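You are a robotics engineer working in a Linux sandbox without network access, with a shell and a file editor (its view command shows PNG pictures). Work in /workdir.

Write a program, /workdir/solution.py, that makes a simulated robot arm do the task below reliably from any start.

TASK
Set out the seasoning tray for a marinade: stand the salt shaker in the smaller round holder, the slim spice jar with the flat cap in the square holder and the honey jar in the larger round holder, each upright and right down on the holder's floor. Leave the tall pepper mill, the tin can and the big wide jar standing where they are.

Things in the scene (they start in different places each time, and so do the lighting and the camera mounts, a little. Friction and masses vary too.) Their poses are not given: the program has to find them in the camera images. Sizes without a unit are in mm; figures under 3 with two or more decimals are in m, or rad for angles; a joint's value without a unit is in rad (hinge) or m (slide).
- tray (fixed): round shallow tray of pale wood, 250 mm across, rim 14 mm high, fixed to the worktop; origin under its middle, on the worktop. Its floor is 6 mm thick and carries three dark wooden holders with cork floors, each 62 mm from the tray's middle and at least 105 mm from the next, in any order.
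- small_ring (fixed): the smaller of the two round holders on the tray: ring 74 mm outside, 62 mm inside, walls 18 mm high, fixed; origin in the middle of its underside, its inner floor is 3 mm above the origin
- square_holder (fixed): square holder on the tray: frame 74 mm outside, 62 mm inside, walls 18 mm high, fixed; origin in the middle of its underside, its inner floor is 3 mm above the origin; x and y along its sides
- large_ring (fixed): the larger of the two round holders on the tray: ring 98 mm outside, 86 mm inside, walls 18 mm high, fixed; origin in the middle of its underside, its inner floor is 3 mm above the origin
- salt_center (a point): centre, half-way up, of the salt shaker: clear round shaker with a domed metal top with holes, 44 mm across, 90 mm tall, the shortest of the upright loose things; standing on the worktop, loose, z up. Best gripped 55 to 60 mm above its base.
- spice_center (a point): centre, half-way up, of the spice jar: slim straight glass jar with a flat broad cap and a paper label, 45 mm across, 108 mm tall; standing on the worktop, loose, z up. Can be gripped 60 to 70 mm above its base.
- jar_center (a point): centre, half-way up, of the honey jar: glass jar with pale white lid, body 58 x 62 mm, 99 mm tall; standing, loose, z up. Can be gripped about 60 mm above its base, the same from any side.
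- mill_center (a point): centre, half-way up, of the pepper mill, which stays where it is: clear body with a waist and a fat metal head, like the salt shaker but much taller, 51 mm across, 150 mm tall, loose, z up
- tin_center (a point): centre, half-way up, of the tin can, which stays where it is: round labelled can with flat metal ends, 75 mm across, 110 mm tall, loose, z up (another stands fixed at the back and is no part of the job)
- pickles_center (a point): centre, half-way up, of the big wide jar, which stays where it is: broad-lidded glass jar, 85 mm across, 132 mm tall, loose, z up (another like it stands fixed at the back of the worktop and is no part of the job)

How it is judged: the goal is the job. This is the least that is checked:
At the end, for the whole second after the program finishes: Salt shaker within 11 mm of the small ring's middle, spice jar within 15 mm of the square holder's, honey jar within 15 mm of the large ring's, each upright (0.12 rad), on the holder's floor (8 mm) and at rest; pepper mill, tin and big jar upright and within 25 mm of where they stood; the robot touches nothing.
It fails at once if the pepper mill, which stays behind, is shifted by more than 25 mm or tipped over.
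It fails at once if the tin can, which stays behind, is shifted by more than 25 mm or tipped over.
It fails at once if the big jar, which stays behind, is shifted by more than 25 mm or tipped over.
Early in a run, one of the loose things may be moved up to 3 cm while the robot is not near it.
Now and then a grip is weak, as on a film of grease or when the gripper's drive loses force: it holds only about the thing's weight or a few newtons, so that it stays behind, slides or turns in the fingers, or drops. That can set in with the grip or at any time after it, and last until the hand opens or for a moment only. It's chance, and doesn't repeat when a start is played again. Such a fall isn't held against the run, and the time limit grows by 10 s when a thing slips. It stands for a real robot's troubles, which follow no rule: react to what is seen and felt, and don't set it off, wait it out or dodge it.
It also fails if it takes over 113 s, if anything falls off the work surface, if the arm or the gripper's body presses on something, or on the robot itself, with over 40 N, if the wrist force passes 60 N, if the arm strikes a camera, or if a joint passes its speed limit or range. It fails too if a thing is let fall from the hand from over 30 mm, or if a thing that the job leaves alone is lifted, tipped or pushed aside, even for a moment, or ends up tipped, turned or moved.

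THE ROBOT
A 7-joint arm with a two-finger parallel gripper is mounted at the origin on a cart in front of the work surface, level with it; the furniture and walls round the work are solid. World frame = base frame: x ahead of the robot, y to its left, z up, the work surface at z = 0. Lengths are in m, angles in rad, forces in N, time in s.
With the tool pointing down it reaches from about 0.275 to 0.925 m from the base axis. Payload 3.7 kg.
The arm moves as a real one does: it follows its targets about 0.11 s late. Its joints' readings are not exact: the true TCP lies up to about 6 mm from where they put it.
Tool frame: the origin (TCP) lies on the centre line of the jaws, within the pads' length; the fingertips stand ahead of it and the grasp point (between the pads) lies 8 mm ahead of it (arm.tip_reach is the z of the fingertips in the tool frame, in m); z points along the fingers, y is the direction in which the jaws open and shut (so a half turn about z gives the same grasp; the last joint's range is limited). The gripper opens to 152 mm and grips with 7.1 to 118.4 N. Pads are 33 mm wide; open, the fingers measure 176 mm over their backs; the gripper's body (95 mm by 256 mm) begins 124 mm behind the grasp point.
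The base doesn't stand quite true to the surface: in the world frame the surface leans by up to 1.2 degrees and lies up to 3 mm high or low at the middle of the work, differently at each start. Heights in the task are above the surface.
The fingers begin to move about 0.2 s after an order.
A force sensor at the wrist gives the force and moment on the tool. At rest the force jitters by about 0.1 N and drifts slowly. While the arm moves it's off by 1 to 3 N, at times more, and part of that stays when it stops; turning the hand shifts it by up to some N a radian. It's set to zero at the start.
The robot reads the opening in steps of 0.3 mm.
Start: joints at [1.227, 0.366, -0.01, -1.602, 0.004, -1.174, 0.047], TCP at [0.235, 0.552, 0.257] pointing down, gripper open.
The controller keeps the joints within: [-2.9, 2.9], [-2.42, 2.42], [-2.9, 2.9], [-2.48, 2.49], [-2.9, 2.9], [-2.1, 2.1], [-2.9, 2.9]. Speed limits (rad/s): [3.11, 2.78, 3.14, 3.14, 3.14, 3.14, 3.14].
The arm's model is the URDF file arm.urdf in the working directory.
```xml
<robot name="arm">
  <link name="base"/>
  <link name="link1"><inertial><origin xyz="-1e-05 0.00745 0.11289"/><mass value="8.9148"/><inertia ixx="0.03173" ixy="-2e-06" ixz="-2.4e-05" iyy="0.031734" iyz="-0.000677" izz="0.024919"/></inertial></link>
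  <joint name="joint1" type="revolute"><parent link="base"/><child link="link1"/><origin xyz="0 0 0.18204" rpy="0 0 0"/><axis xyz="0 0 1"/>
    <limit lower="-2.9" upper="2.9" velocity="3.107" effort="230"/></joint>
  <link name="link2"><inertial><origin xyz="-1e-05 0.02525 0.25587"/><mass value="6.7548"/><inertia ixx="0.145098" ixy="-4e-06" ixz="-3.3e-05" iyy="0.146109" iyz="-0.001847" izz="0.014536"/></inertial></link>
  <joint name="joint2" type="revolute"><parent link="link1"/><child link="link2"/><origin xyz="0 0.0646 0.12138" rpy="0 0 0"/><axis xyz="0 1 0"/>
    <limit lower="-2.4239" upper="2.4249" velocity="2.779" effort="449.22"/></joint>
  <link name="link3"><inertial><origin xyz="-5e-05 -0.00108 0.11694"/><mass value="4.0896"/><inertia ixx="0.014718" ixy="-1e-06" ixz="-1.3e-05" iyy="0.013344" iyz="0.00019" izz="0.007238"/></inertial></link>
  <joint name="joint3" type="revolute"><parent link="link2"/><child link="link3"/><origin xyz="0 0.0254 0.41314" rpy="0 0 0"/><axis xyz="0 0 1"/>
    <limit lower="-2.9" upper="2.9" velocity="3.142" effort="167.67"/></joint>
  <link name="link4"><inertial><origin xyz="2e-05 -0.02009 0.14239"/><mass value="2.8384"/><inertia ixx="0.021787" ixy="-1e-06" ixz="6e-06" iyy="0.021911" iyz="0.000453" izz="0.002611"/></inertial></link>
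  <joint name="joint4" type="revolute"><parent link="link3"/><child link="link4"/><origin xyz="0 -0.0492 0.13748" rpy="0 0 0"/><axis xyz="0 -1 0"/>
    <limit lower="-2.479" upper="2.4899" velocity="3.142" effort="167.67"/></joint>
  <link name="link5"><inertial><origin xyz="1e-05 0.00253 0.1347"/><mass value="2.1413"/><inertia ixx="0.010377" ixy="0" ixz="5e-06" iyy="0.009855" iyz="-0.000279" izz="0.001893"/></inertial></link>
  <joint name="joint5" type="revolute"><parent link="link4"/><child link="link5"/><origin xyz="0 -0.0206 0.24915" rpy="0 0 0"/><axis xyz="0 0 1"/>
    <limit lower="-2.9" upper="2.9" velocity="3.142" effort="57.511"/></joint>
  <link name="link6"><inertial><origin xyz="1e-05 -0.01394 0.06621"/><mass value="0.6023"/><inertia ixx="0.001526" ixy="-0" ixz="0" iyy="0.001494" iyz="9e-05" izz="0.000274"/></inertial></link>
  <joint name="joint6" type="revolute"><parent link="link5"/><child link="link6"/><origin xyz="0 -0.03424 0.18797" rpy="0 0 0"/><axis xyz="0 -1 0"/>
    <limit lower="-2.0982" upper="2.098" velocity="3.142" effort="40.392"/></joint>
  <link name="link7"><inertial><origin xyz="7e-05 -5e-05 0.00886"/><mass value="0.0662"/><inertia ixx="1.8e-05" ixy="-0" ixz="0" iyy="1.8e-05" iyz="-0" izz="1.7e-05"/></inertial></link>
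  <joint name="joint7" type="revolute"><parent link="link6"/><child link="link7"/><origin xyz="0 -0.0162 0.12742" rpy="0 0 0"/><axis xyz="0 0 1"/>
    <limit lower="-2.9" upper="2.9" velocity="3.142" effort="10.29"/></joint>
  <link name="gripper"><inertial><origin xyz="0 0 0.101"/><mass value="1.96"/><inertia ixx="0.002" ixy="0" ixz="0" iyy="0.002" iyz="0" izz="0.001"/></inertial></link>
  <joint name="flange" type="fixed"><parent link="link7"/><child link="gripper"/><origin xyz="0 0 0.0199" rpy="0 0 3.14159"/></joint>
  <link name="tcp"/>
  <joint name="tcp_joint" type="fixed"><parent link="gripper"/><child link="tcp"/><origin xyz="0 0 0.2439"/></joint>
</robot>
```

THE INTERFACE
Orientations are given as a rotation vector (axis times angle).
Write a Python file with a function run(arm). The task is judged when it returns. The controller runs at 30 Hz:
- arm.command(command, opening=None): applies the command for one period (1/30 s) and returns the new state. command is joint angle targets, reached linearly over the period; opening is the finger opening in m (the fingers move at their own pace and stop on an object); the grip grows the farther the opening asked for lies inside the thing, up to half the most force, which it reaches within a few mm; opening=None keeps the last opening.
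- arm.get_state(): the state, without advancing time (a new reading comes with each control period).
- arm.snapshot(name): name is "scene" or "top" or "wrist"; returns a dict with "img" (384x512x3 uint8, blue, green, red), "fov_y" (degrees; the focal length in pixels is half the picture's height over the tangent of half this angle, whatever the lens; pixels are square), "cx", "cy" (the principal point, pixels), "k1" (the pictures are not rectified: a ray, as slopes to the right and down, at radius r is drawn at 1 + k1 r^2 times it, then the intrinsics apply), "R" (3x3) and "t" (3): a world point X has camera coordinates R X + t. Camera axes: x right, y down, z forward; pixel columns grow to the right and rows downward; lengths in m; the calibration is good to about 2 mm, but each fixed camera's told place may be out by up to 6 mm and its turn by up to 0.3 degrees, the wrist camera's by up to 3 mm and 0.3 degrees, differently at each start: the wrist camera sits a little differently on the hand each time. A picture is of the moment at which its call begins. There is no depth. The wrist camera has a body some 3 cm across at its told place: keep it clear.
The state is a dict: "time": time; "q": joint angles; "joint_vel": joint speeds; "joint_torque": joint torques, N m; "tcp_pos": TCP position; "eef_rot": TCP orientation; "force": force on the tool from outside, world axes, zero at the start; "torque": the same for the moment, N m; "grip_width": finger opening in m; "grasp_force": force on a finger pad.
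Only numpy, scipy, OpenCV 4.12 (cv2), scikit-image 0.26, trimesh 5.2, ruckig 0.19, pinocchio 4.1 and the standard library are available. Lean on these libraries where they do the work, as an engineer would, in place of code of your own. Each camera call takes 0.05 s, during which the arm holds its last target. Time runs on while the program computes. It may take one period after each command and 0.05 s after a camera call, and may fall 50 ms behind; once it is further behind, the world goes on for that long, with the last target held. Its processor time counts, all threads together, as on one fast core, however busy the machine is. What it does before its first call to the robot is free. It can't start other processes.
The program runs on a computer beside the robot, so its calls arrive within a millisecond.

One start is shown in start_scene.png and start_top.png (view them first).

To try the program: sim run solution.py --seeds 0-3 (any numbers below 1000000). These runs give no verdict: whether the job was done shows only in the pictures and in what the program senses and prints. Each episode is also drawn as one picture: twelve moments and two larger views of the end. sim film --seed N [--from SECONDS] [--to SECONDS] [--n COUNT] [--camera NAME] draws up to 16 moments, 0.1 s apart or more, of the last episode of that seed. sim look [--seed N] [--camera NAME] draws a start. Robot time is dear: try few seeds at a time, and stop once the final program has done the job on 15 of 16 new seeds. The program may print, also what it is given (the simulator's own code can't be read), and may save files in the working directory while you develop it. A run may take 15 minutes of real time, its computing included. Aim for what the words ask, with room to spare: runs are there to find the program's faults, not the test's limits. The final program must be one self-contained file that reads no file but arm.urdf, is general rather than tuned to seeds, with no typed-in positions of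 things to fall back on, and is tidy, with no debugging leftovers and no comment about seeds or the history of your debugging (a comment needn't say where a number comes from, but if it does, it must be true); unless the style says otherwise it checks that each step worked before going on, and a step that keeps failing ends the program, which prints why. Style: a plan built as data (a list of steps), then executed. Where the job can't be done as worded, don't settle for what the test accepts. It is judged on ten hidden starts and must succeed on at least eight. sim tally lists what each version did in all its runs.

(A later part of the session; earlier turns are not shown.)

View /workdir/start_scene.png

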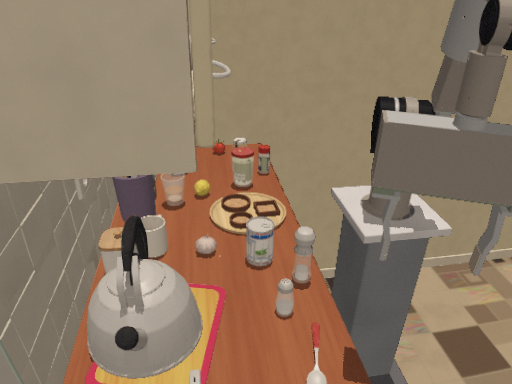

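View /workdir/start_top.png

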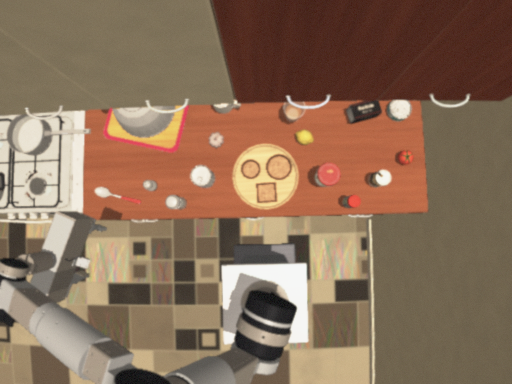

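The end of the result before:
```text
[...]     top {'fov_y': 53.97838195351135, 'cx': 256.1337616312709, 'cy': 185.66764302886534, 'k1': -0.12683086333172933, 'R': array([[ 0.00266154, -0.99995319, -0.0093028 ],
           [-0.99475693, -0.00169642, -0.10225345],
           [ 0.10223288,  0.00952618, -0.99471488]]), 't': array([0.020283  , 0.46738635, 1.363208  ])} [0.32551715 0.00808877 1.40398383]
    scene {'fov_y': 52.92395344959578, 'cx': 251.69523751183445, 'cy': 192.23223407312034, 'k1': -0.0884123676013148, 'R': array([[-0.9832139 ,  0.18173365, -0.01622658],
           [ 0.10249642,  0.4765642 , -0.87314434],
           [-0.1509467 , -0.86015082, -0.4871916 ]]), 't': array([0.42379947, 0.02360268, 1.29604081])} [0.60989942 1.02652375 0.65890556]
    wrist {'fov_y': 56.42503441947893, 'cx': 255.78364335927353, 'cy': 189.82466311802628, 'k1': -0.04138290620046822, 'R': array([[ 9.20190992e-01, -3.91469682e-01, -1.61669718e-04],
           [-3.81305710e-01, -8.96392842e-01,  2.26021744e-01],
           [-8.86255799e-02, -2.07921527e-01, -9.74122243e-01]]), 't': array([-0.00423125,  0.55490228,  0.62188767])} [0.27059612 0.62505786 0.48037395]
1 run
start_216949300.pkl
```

```bash
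cd /workdir; for s in 0 1 2 3 4 5 6 7; do sim look --seed $s --camera top; done; for s in 3 4 5 6 7; do sim look --seed $s; done; python3 -c "
import cv2,numpy as np
t=[cv2.resize(cv2.imread(f'pics/look_{i}.png')[80:240,40:460],None,fx=2,fy=2,interpolation=cv2.INTER_CUBIC) for i in range(5,13)]
cv2.imwrite('/tmp/top.png',np.vstack([np.hstack(t[i:i+2]) for i in range(0,8,2)]))
t=[cv2.imread(f'pics/look_{i}.png') for i in [1,2,3,13,14,15,16,17,4]]
cv2.imwrite('/tmp/scene.png',np.vstack([np.hstack(t[i:i+3]) for i in range(0,9,3)]))
"
```

View /tmp/top.png

View /tmp/scene.png

```text
picture: /workdir/pics/look_5.png
picture: /workdir/pics/look_6.png
picture: /workdir/pics/look_7.png
picture: /workdir/pics/look_8.png
picture: /workdir/pics/look_9.png
picture: /workdir/pics/look_10.png
picture: /workdir/pics/look_11.png
picture: /workdir/pics/look_12.png
picture: /workdir/pics/look_13.png
picture: /workdir/pics/look_14.png
picture: /workdir/pics/look_15.png
picture: /workdir/pics/look_16.png
picture: /workdir/pics/look_17.png
```

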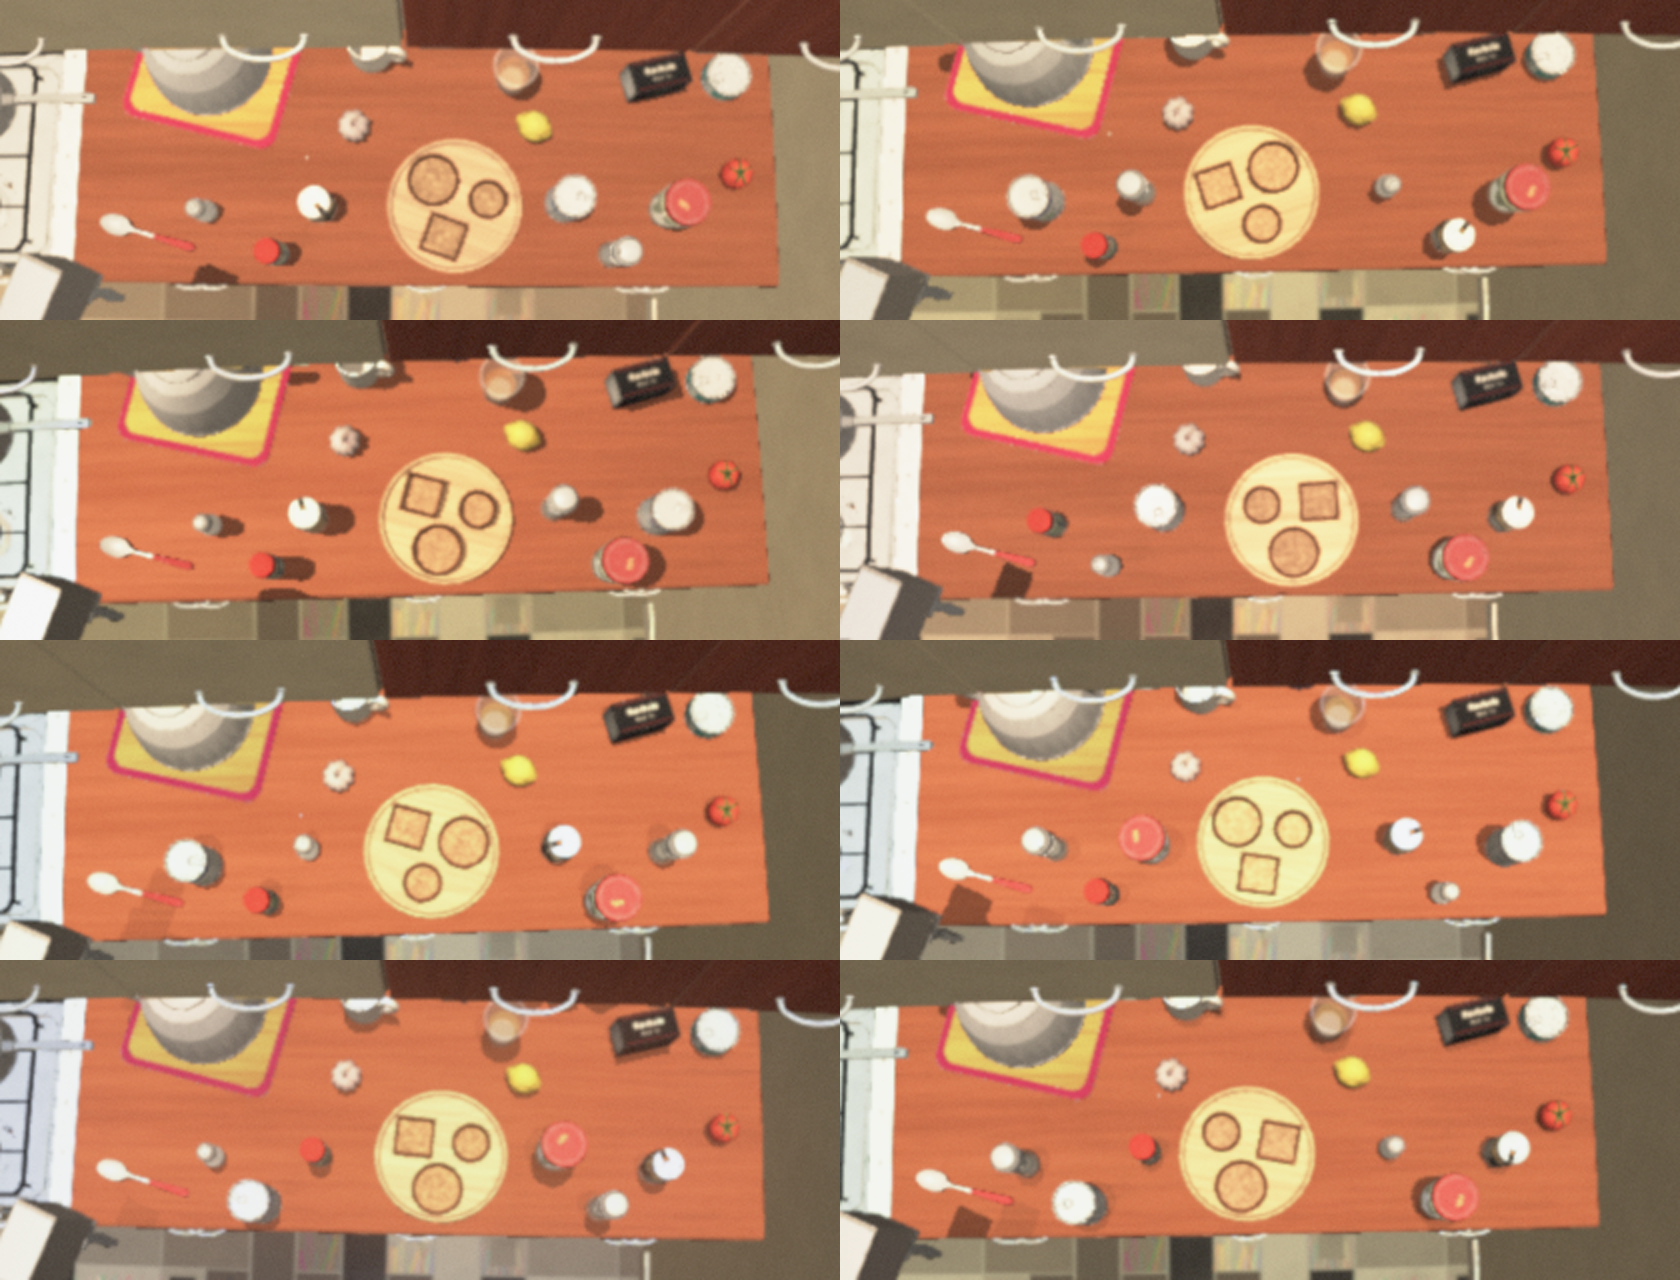

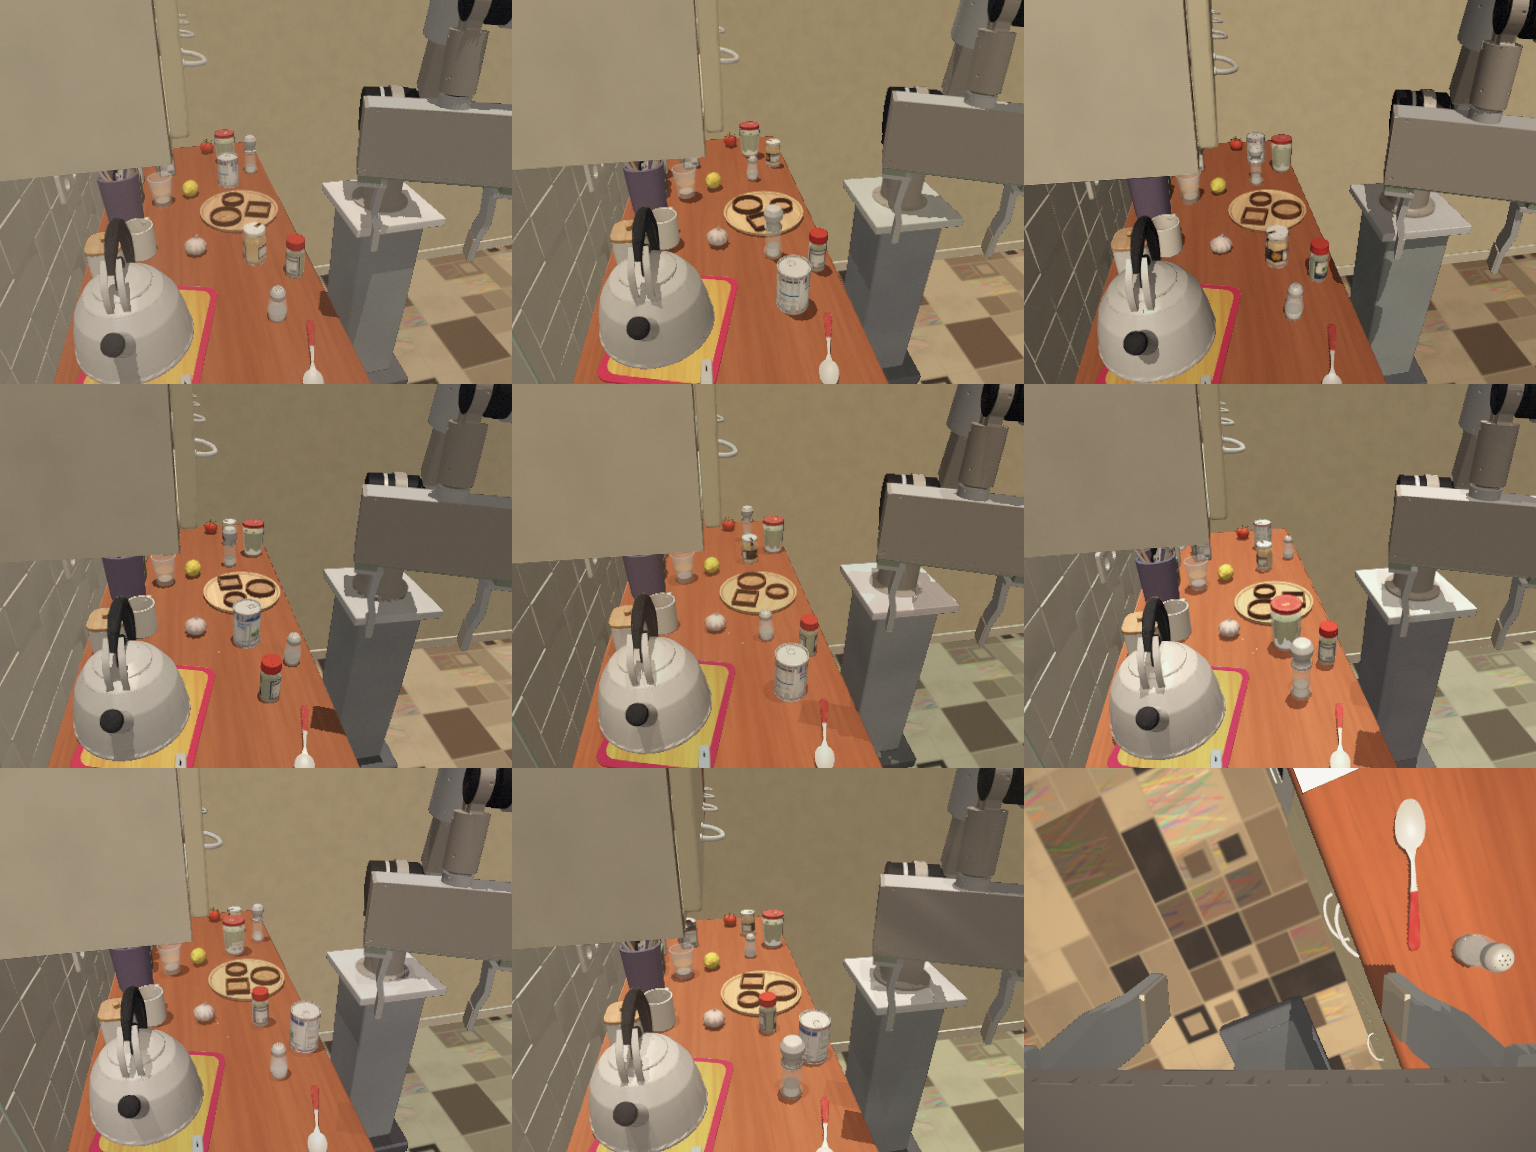

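```bash
cd /workdir; cat > dev/cam.py <<'E'
import numpy as np
def ray(s,u,v):
    f=192/np.tan(np.radians(s['fov_y'])/2); d=np.array([(u-s['cx'])/f,(v-s['cy'])/f]); p=d.copy()
    for _ in range(10): p=d/(1+s['k1']*p@p)
    return -s['R'].T@s['t'], s['R'].T@np.array([*p,1])
def atz(s,u,v,z):
    o,d=ray(s,u,v); return o+d*(z-o[2])/d[2]
def proj(s,X):
    f=192/np.tan(np.radians(s['fov_y'])/2); c=np.asarray(X)@s['R'].T+s['t']; p=c[...,:2]/c[...,2:]
    return p*(1+s['k1']*(p*p).sum(-1,keepdims=True))*f+[s['cx'],s['cy']]
E
python3 -c "
import pickle,glob,cv2,sys,numpy as np
sys.path.insert(0,'dev'); from cam import *
d=pickle.load(open(glob.glob('data/start*')[0],'rb'))
cv2.imwrite('/tmp/a.png',np.vstack([cv2.resize(d['top']['img'][:230],None,fx=3,fy=3,interpolation=cv2.INTER_CUBIC),cv2.resize(d['scene']['img'][:260],None,fx=3,fy=3,interpolation=cv2.INTER_CUBIC)]))
X,Y=np.meshgrid(np.arange(0.9,0.2,-.001),np.arange(.75,-.75,-.001),indexing='ij')
p=proj(d['top'],np.dstack([X,Y,0*X])).astype('f4'); im=cv2.remap(d['top']['img'],p[...,0],p[...,1],cv2.INTER_CUBIC)
im[::100]=255; im[:,50::100]=255
cv2.imwrite('/tmp/b.png',im)
"
```

View /tmp/a.png

View /tmp/b.png

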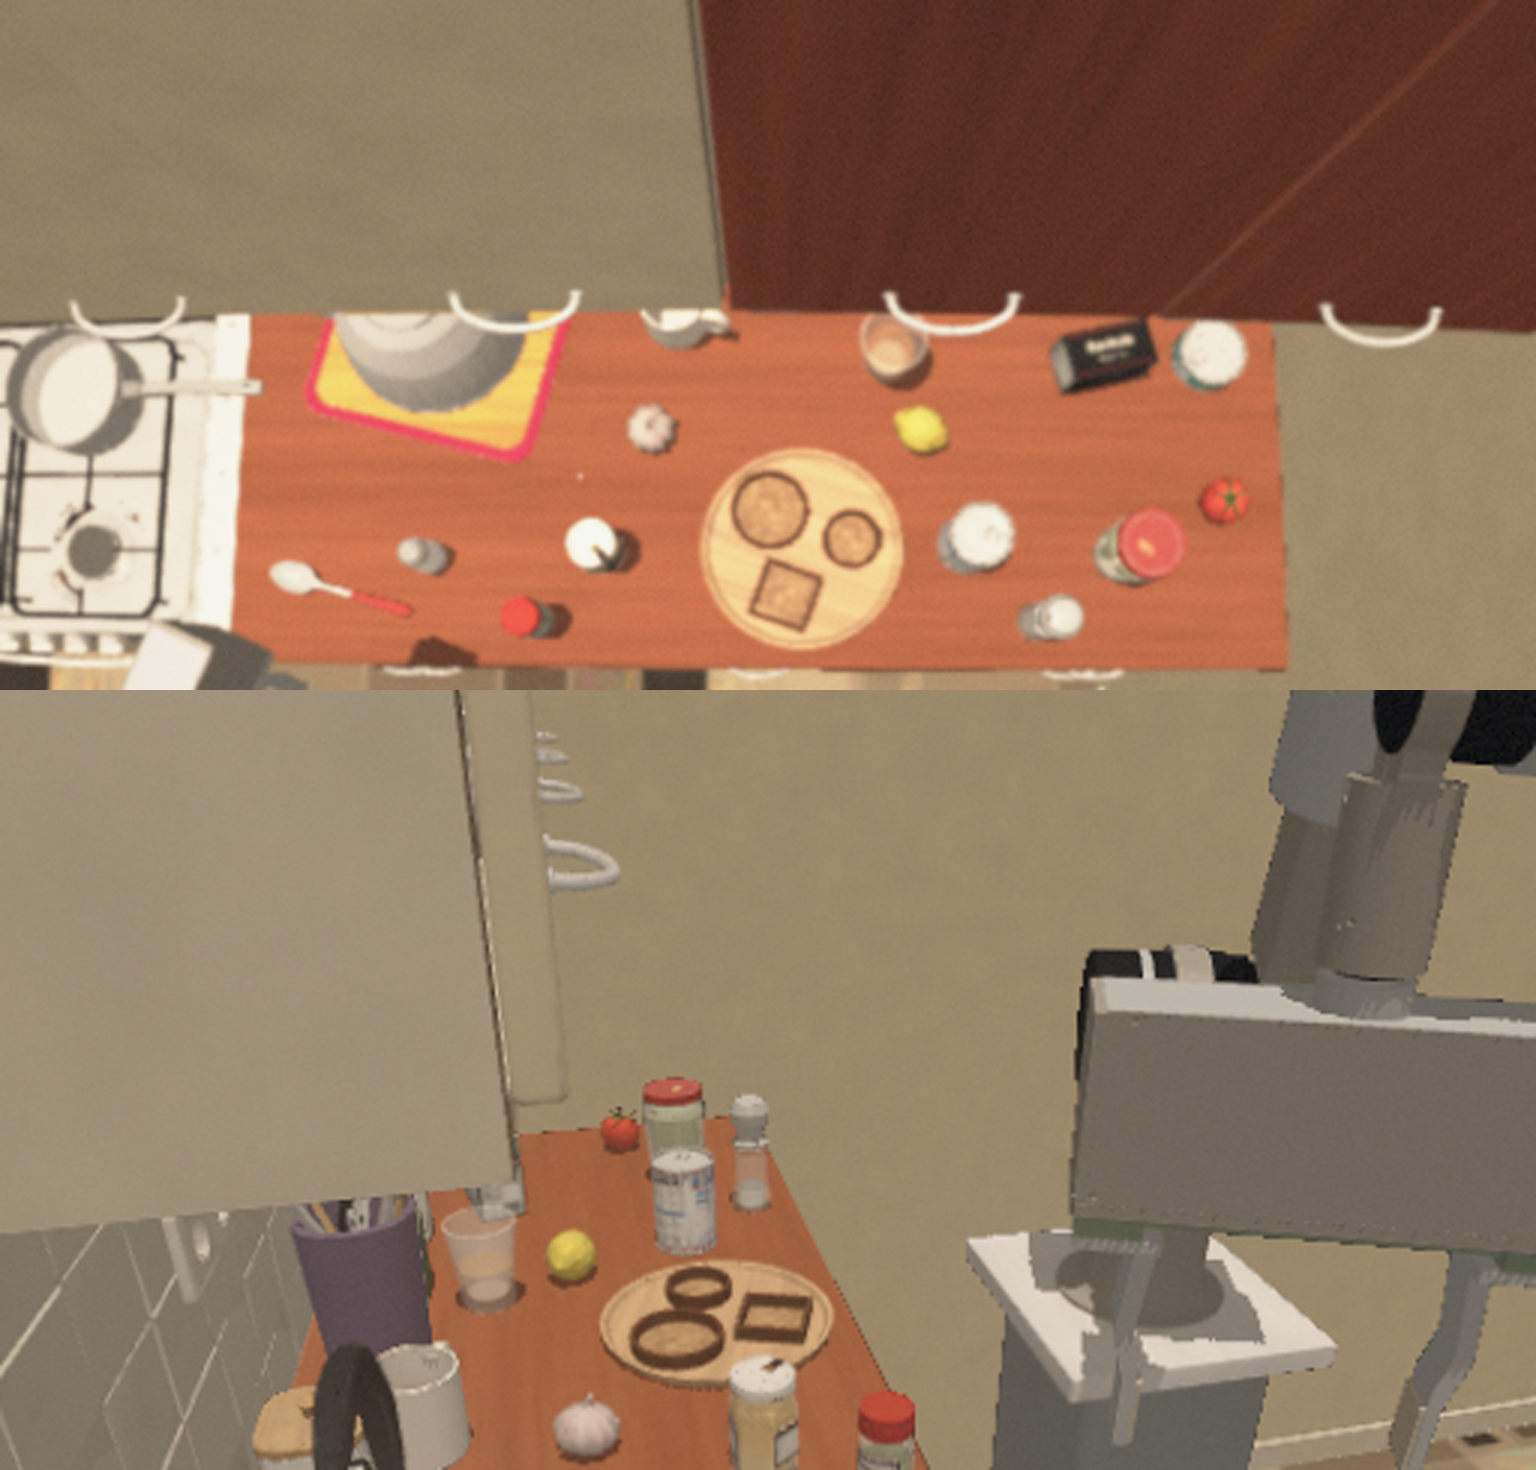

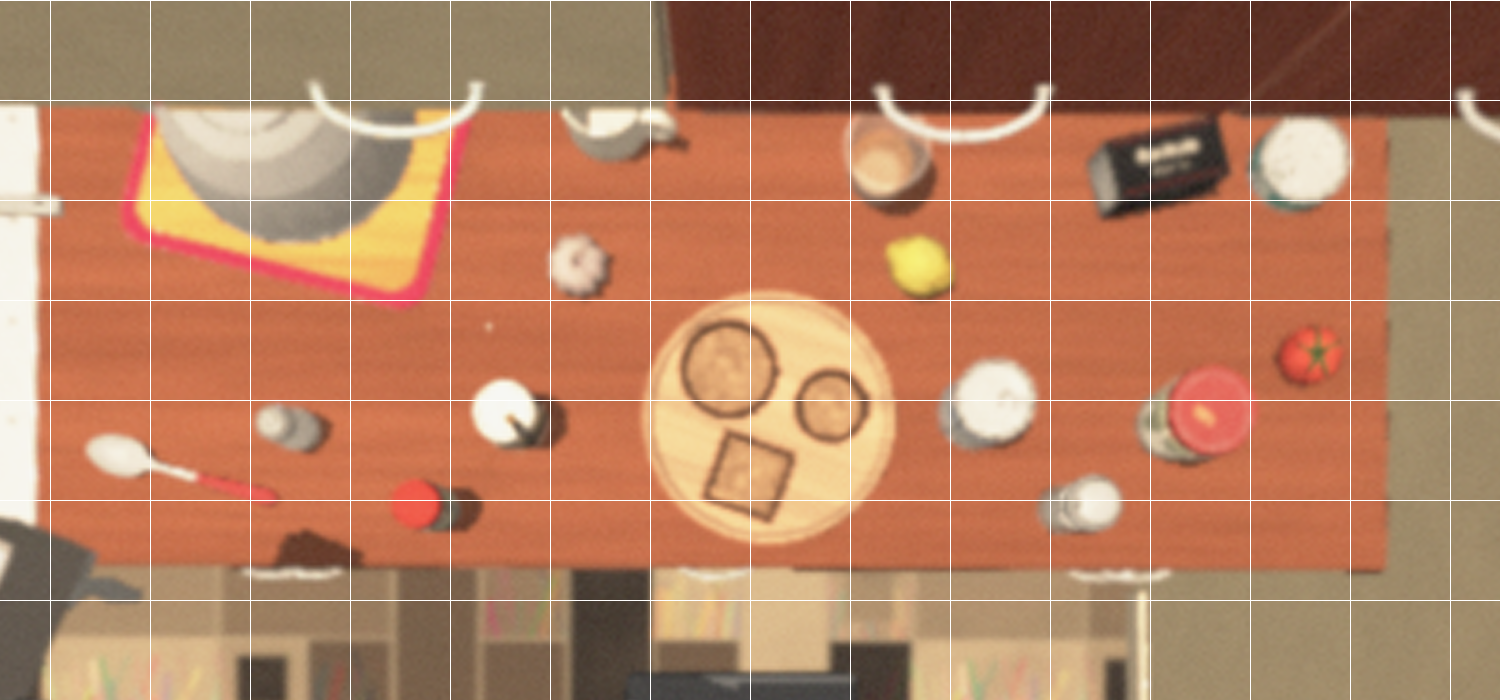

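```bash
cd /workdir; python3 -c "
import pickle,glob,cv2,sys,numpy as np
sys.path.insert(0,'dev'); from cam import *
d=pickle.load(open(glob.glob('data/start*')[0],'rb'))
def tri(a,b):
    o1,d1=ray(d['top'],a[0]/3,a[1]/3);o2,d2=ray(d['scene'],b[0]/3,(b[1]-690)/3)
    s=np.linalg.lstsq(np.c_[d1,-d2],o2-o1,rcond=None)[0]; print((o1+s[0]*d1).round(3),(o2+s[1]*d2).round(3))
tri((128,338),(620,872)); tri((515,332),(583,795)); tri((952,332),(568,757)); tri((1382,345),(558,737))
tri((20,320),(565,1100))
for z in (.4,.45,.5,.55): print(z,atz(d['top'],250,104,z),atz(d['scene'],565/3,410/3,z),atz(d['scene'],515/3,490/3,z))
from scipy.spatial.transform import Rotation as R
st=d['state'];Rt=R.from_rotvec(st['eef_rot']).as_matrix();w=d['wrist']
print(Rt.T@(-w['R'].T@w['t']-st['tcp_pos']), w['R']@Rt)
"
```

```text
[0.586 0.528 0.574] [0.577 0.529 0.571]
[0.585 0.211 0.569] [0.576 0.212 0.567]
[ 0.585 -0.124  0.567] [ 0.574 -0.123  0.563]
[ 0.583 -0.473  0.561] [ 0.573 -0.472  0.557]
[0.621 0.664 0.527] [0.609 0.665 0.524]
0.4 [0.65491372 0.03520965 0.4       ] [0.60731321 0.3333071  0.4       ] [0.63851928 0.44823907 0.4       ]
0.45 [0.63850924 0.03385899 0.45      ] [0.60781266 0.46718152 0.45      ] [0.63299219 0.55991776 0.45      ]
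0.5 [0.62210476 0.03250833 0.5       ] [0.60831211 0.60105595 0.5       ] [0.62746511 0.67159645 0.5       ]
0.55 [0.60570029 0.03115766 0.55      ] [0.60881156 0.73493037 0.55      ] [0.62193803 0.78327515 0.55      ]
[ 0.08122695  0.00468171 -0.22374336] [[-5.22984465e-04  9.99999858e-01  1.06213657e-04]
 [-9.74463466e-01 -4.85779517e-04 -2.24545579e-01]
 [-2.24545495e-01 -2.20935177e-04  9.74463582e-01]]
```

```bash
cd /workdir; cat > dev/survey.py <<'E'
import numpy as np, pickle, time, pinocchio as pin
from scipy.spatial.transform import Rotation as Rot
m=pin.buildModelFromUrdf('arm.urdf'); dat=m.createData(); F=m.getFrameId('tcp')
def rot(yaw,lean): return Rot.from_euler('ZYX',[yaw,-lean,np.pi]).as_matrix()
def ik(q,p):
    R=rot(p[3],p[4]); q=q.copy()
    for i in range(4):
        J=pin.computeFrameJacobian(m,dat,q,F,pin.LOCAL_WORLD_ALIGNED); pin.framesForwardKinematics(m,dat,q); T=dat.oMf[F]
        e=np.r_[p[:3]-T.translation,pin.log3(R@T.rotation.T)]
        n=np.zeros(7)
        if i==0: n[[2,4]]=-0.05*q[[2,4]]
        q+=n+J.T@np.linalg.solve(J@J.T+1e-6*np.eye(6),e-J@n)
    return q
def run(arm):
    D=[{n:arm.snapshot(n) for n in ['top','scene','wrist']}]; s=arm.get_state(); D[0]['state']=s
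    q=s['q'].copy(); R=Rot.from_rotvec(s['eef_rot']).as_matrix()
    p=np.r_[s['tcp_pos'],np.arctan2(R[1,0],R[0,0]),0]
    L=np.radians(13)
    for g,T in [((.42,.40,.23,0,L),1.6),((.42,.25,.23,0,L),.8),((.46,0,.2,0,L),1.),((.42,-.25,.23,0,L),1.),((.42,-.40,.23,0,L),.8)]:
        g=np.array(g); n=int(T*30)
        for i in range(1,n+1):
            u=i/n; q=ik(q,p+(g-p)*(10*u**3-15*u**4+6*u**5)); arm.command(q,0.152)
        for i in range(10): s=arm.command(q)
        p=g; d={n:arm.snapshot(n) for n in ['wrist','top']}; d['state']=s; D.append(d)
        Rt=Rot.from_rotvec(s['eef_rot']).as_matrix();w=d['wrist']
        print(q.round(2),(s['tcp_pos']-g[:3]).round(4),s['force'].round(1),(Rt.T@(-w['R'].T@w['t']-s['tcp_pos'])).round(4))
    pickle.dump(D,open('data/survey_%d.pkl'%(time.time()*1000%1e9),'wb'))
if __name__=='__main__':
    q=np.array([1.227, 0.366, -0.01, -1.602, 0.004, -1.174, 0.047]);p=np.array([.235,.552,.257,1.169,0]);L=np.radians(13)
    for g,T in [((.42,.40,.23,0,L),1.6),((.42,.25,.23,0,L),.8),((.46,0,.2,0,L),1.),((.42,-.25,.23,0,L),1.),((.42,-.40,.23,0,L),.8),((.41,0,.06,0,L),2),((.41,0,.06,.7,L),1),((.56,0,.06,-.7,L),2)]:
        g=np.array(g); n=int(T*30);v=0
        for i in range(1,n+1):
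            u=i/n; q0=q;q=ik(q,p+(g-p)*(10*u**3-15*u**4+6*u**5)); v=max(v,abs(q-q0).max()*30)
        p=g;pin.framesForwardKinematics(m,dat,q);print(q.round(2),round(v,2),dat.oMi[6].translation.round(3),dat.oMi[4].translation.round(3))
E
python3 dev/survey.py
```

```text
[ 1.13  0.32 -0.25 -1.82 -0.13 -0.88  0.98] 1.11 [0.319 0.409 0.608] [0.03  0.162 0.831]
[ 0.93  0.13 -0.23 -2.05 -0.16 -0.8   0.81] 0.51 [0.321 0.261 0.609] [0.003 0.075 0.851]
[ 0.34  0.1  -0.27 -2.15  0.02 -0.67  0.06] 1.5 [0.371 0.016 0.581] [0.026 0.054 0.853]
[-0.35  0.14 -0.24 -2.    0.21 -0.83 -0.72] 1.58 [ 0.342 -0.238  0.614] [0.073 0.018 0.851]
[-0.74  0.28 -0.11 -1.8   0.25 -0.92 -0.97] 0.77 [ 0.345 -0.391  0.614] [ 0.138 -0.07   0.833]
[ 0.14  0.26 -0.05 -2.45 -0.04 -0.21  0.13] 1.25 [0.32  0.016 0.441] [0.131 0.059 0.836]
[-0.42  0.22  0.41 -2.45  0.2  -0.33 -0.91] 1.98 [ 0.346 -0.041  0.444] [ 0.147 -0.017  0.836]
[ 0.44  0.55 -0.36 -2.01  0.03 -0.46  0.82] 1.65 [0.491 0.073 0.439] [0.228 0.157 0.782]
```

```bash
cd /workdir; sim run dev/survey.py --seeds 0-1; ls data; python3 -c "
import pickle,glob,cv2,numpy as np,os
r=[]
for f in sorted(glob.glob('data/survey*'),key=os.path.getmtime):
    D=pickle.load(open(f,'rb')); im=[d['wrist']['img'] for d in D[1:]]+[D[3]['top']['img']]
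    r+=[np.hstack(im[:3]),np.hstack(im[3:])]
cv2.imwrite('/tmp/a.png',np.vstack(r))"
```

View /tmp/a.png

```text
seed 0: ran (8.82 s)
  peaks (forces smoothed over 0.04 s; joint_speed as a share of its limit): {'wrist_N': 3.38, 'joint_speed': 0.48}
  printed:
    [ 1.13  0.32 -0.25 -1.82 -0.13 -0.88  0.98] [0.0001 0.0001 0.0009] [ 3.1 -3.   0.5] [ 0.0812  0.0047 -0.2237]
    [ 0.93  0.13 -0.23 -2.05 -0.16 -0.8   0.81] [ 0.0004 -0.0005 -0.001 ] [ 3.3 -3.3  0.9] [ 0.0812  0.0047 -0.2237]
    [ 0.34  0.1  -0.27 -2.15  0.02 -0.67  0.06] [ 0.0002 -0.0005  0.0017] [ 3.  -3.4  0.9] [ 0.0812  0.0047 -0.2237]
    [-0.35  0.14 -0.24 -2.    0.21 -0.83 -0.72] [-0.0006  0.0012 -0.0027] [ 3.4 -2.9  0.9] [ 0.0812  0.0047 -0.2237]
    [-0.74  0.28 -0.11 -1.8   0.25 -0.92 -0.97] [0.0014 0.0012 0.0022] [ 3.  -2.8  0.7] [ 0.0812  0.0047 -0.2237]
seed 1: ran (8.82 s)
  peaks (forces smoothed over 0.04 s; joint_speed as a share of its limit): {'wrist_N': 3.39, 'joint_speed': 0.48}
  printed:
    [ 1.13  0.32 -0.25 -1.82 -0.13 -0.88  0.98] [-0.     -0.0001  0.0007] [-3.2  0.2 -0.6] [ 0.0812  0.0047 -0.2237]
    [ 0.93  0.13 -0.23 -2.05 -0.16 -0.8   0.81] [ 0.0004 -0.0005 -0.001 ] [-3.3  0.1 -0.4] [ 0.0812  0.0047 -0.2237]
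    [ 0.34  0.1  -0.27 -2.15  0.02 -0.67  0.06] [ 0.0002 -0.0006  0.0017] [-3.2  0.2 -0.2] [ 0.0812  0.0047 -0.2237]
    [-0.35  0.14 -0.24 -2.    0.21 -0.83 -0.72] [-0.0006  0.0011 -0.0027] [-3.5  0.1 -0.4] [ 0.0812  0.0047 -0.2237]
    [-0.74  0.28 -0.11 -1.8   0.25 -0.92 -0.97] [0.0014 0.0012 0.0022] [-3.9  0.2 -0.4] [ 0.0812  0.0047 -0.2237]
seed 0 drawn, picture: /workdir/pics/film_3_0.png
seed 1 drawn, picture: /workdir/pics/film_3_1.png
2 run
start_216949300.pkl
survey_217180208.pkl
survey_217180920.pkl
```

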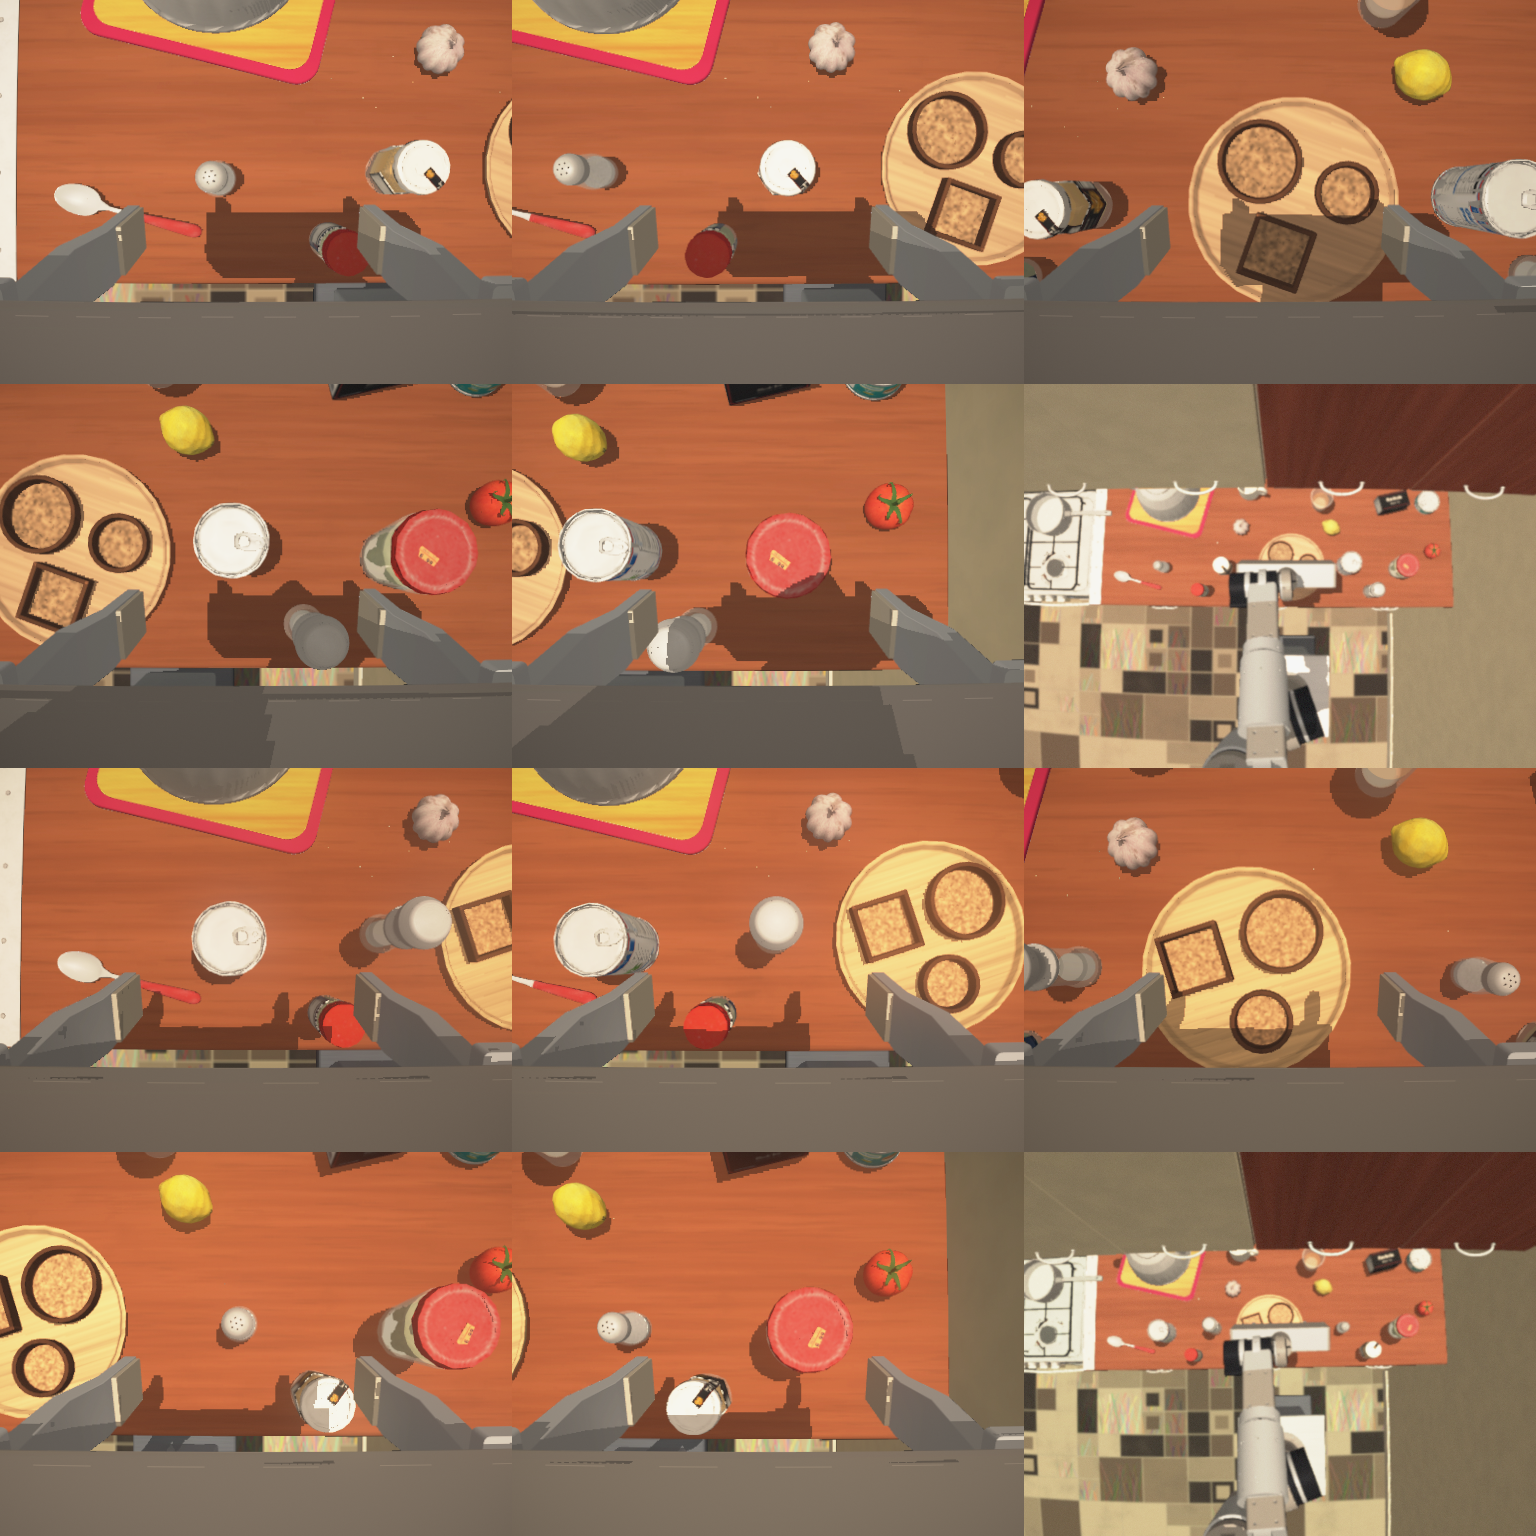

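```bash
cd /workdir; python3 -c "
import pickle,glob,cv2,numpy as np,os
r=[]
fs=sorted(glob.glob('data/survey*'),key=os.path.getmtime)
DD=[pickle.load(open(f,'rb')) for f in fs]
for im in [DD[0][2]['wrist']['img'],DD[0][3]['wrist']['img'],DD[1][4]['wrist']['img'],DD[0][0]['top']['img']]:
    L=np.log(cv2.GaussianBlur(im.astype('f4'),(0,0),.7)+3); a=L[...,2]-L[...,1]; b=L[...,1]-L[...,0]
    g=lambda x:cv2.applyColorMap(np.clip(x*255,0,255).astype('u1'),cv2.COLORMAP_TURBO)
    r.append(np.hstack([im,g(a/1.3),g((b+.1)/1.)]))
cv2.imwrite('/tmp/a.png',np.vstack(r))
z=lambda im,x,y:cv2.resize(im[y-50:y+50,x-50:x+50],None,fx=5,fy=5,interpolation=cv2.INTER_CUBIC)
s=cv2.imread('start_scene.png');s5=cv2.imread('pics/look_15.png')
cv2.imwrite('/tmp/b.png',np.vstack([np.hstack([z(s,290,275),z(DD[0][0]['scene']['img'],275,245),z(DD[0][0]['wrist']['img'],460,185)]),np.hstack([z(DD[0][1]['wrist']['img'],410,165),z(DD[1][1]['wrist']['img'],405,160),z(DD[1][3]['wrist']['img'],460,210)])]))
"
```

View /tmp/a.png

View /tmp/b.png

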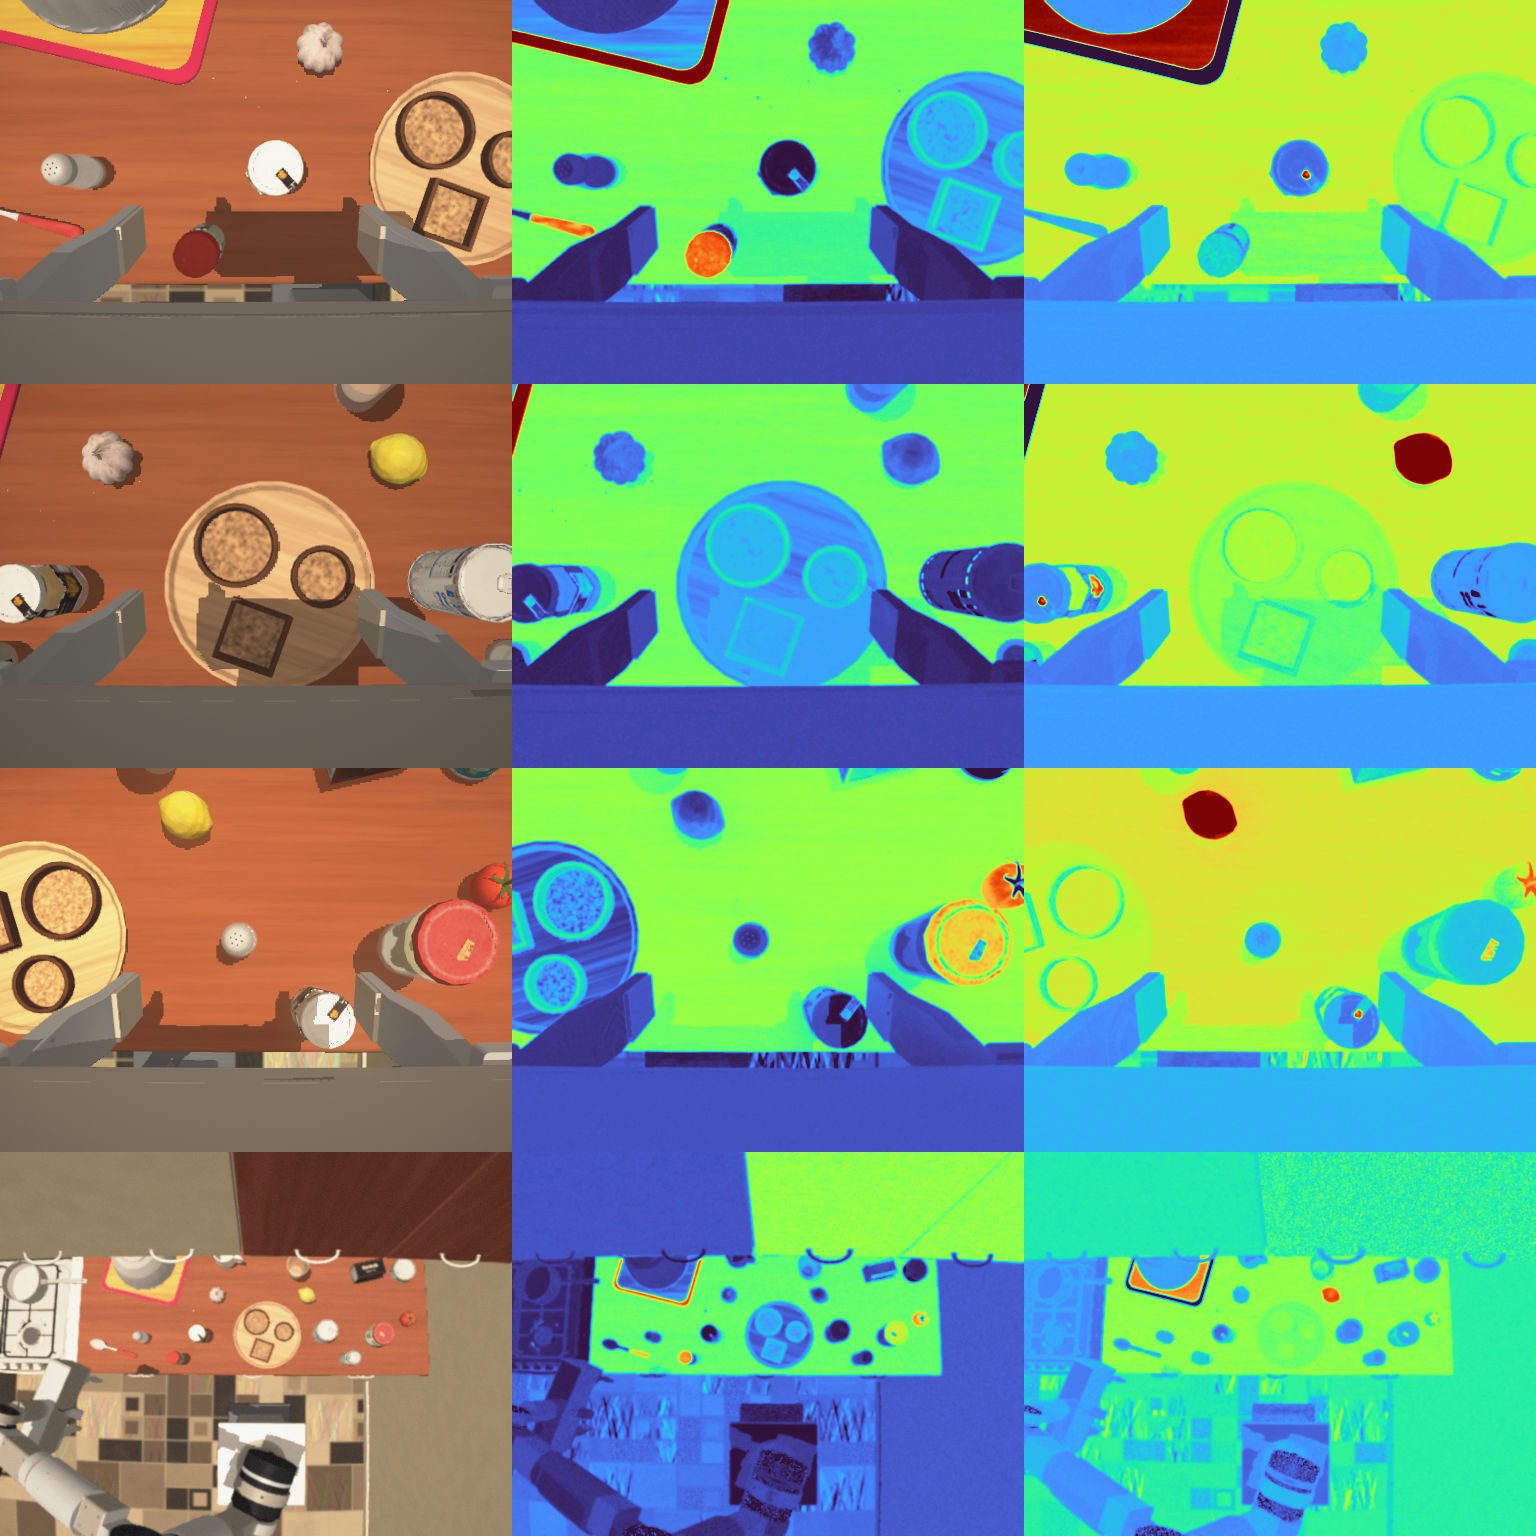

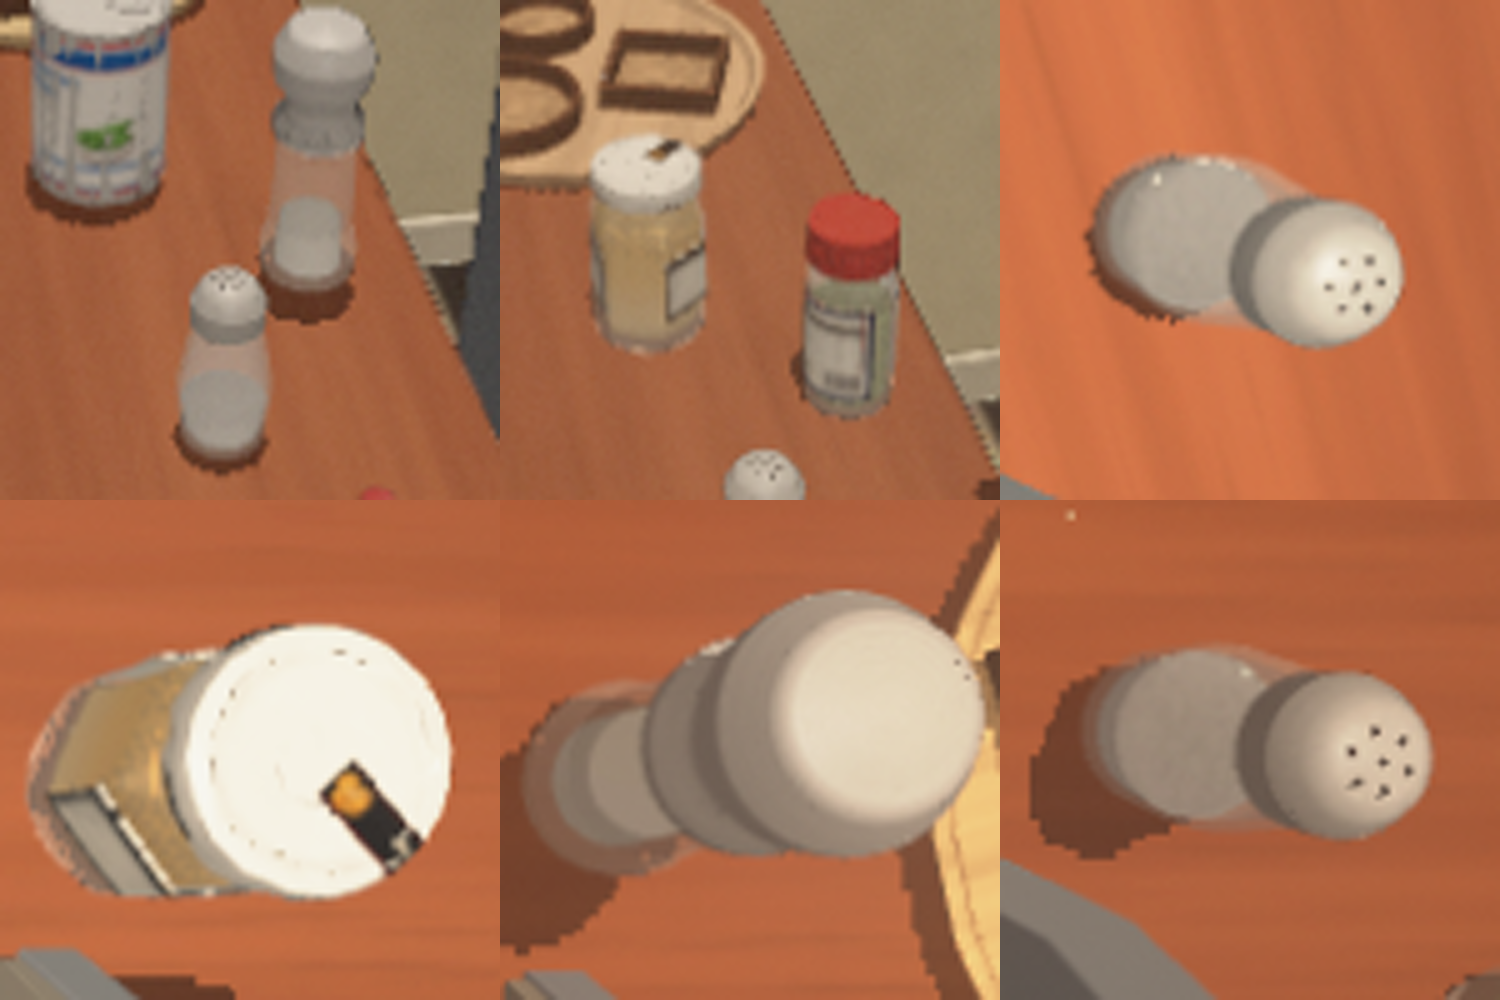

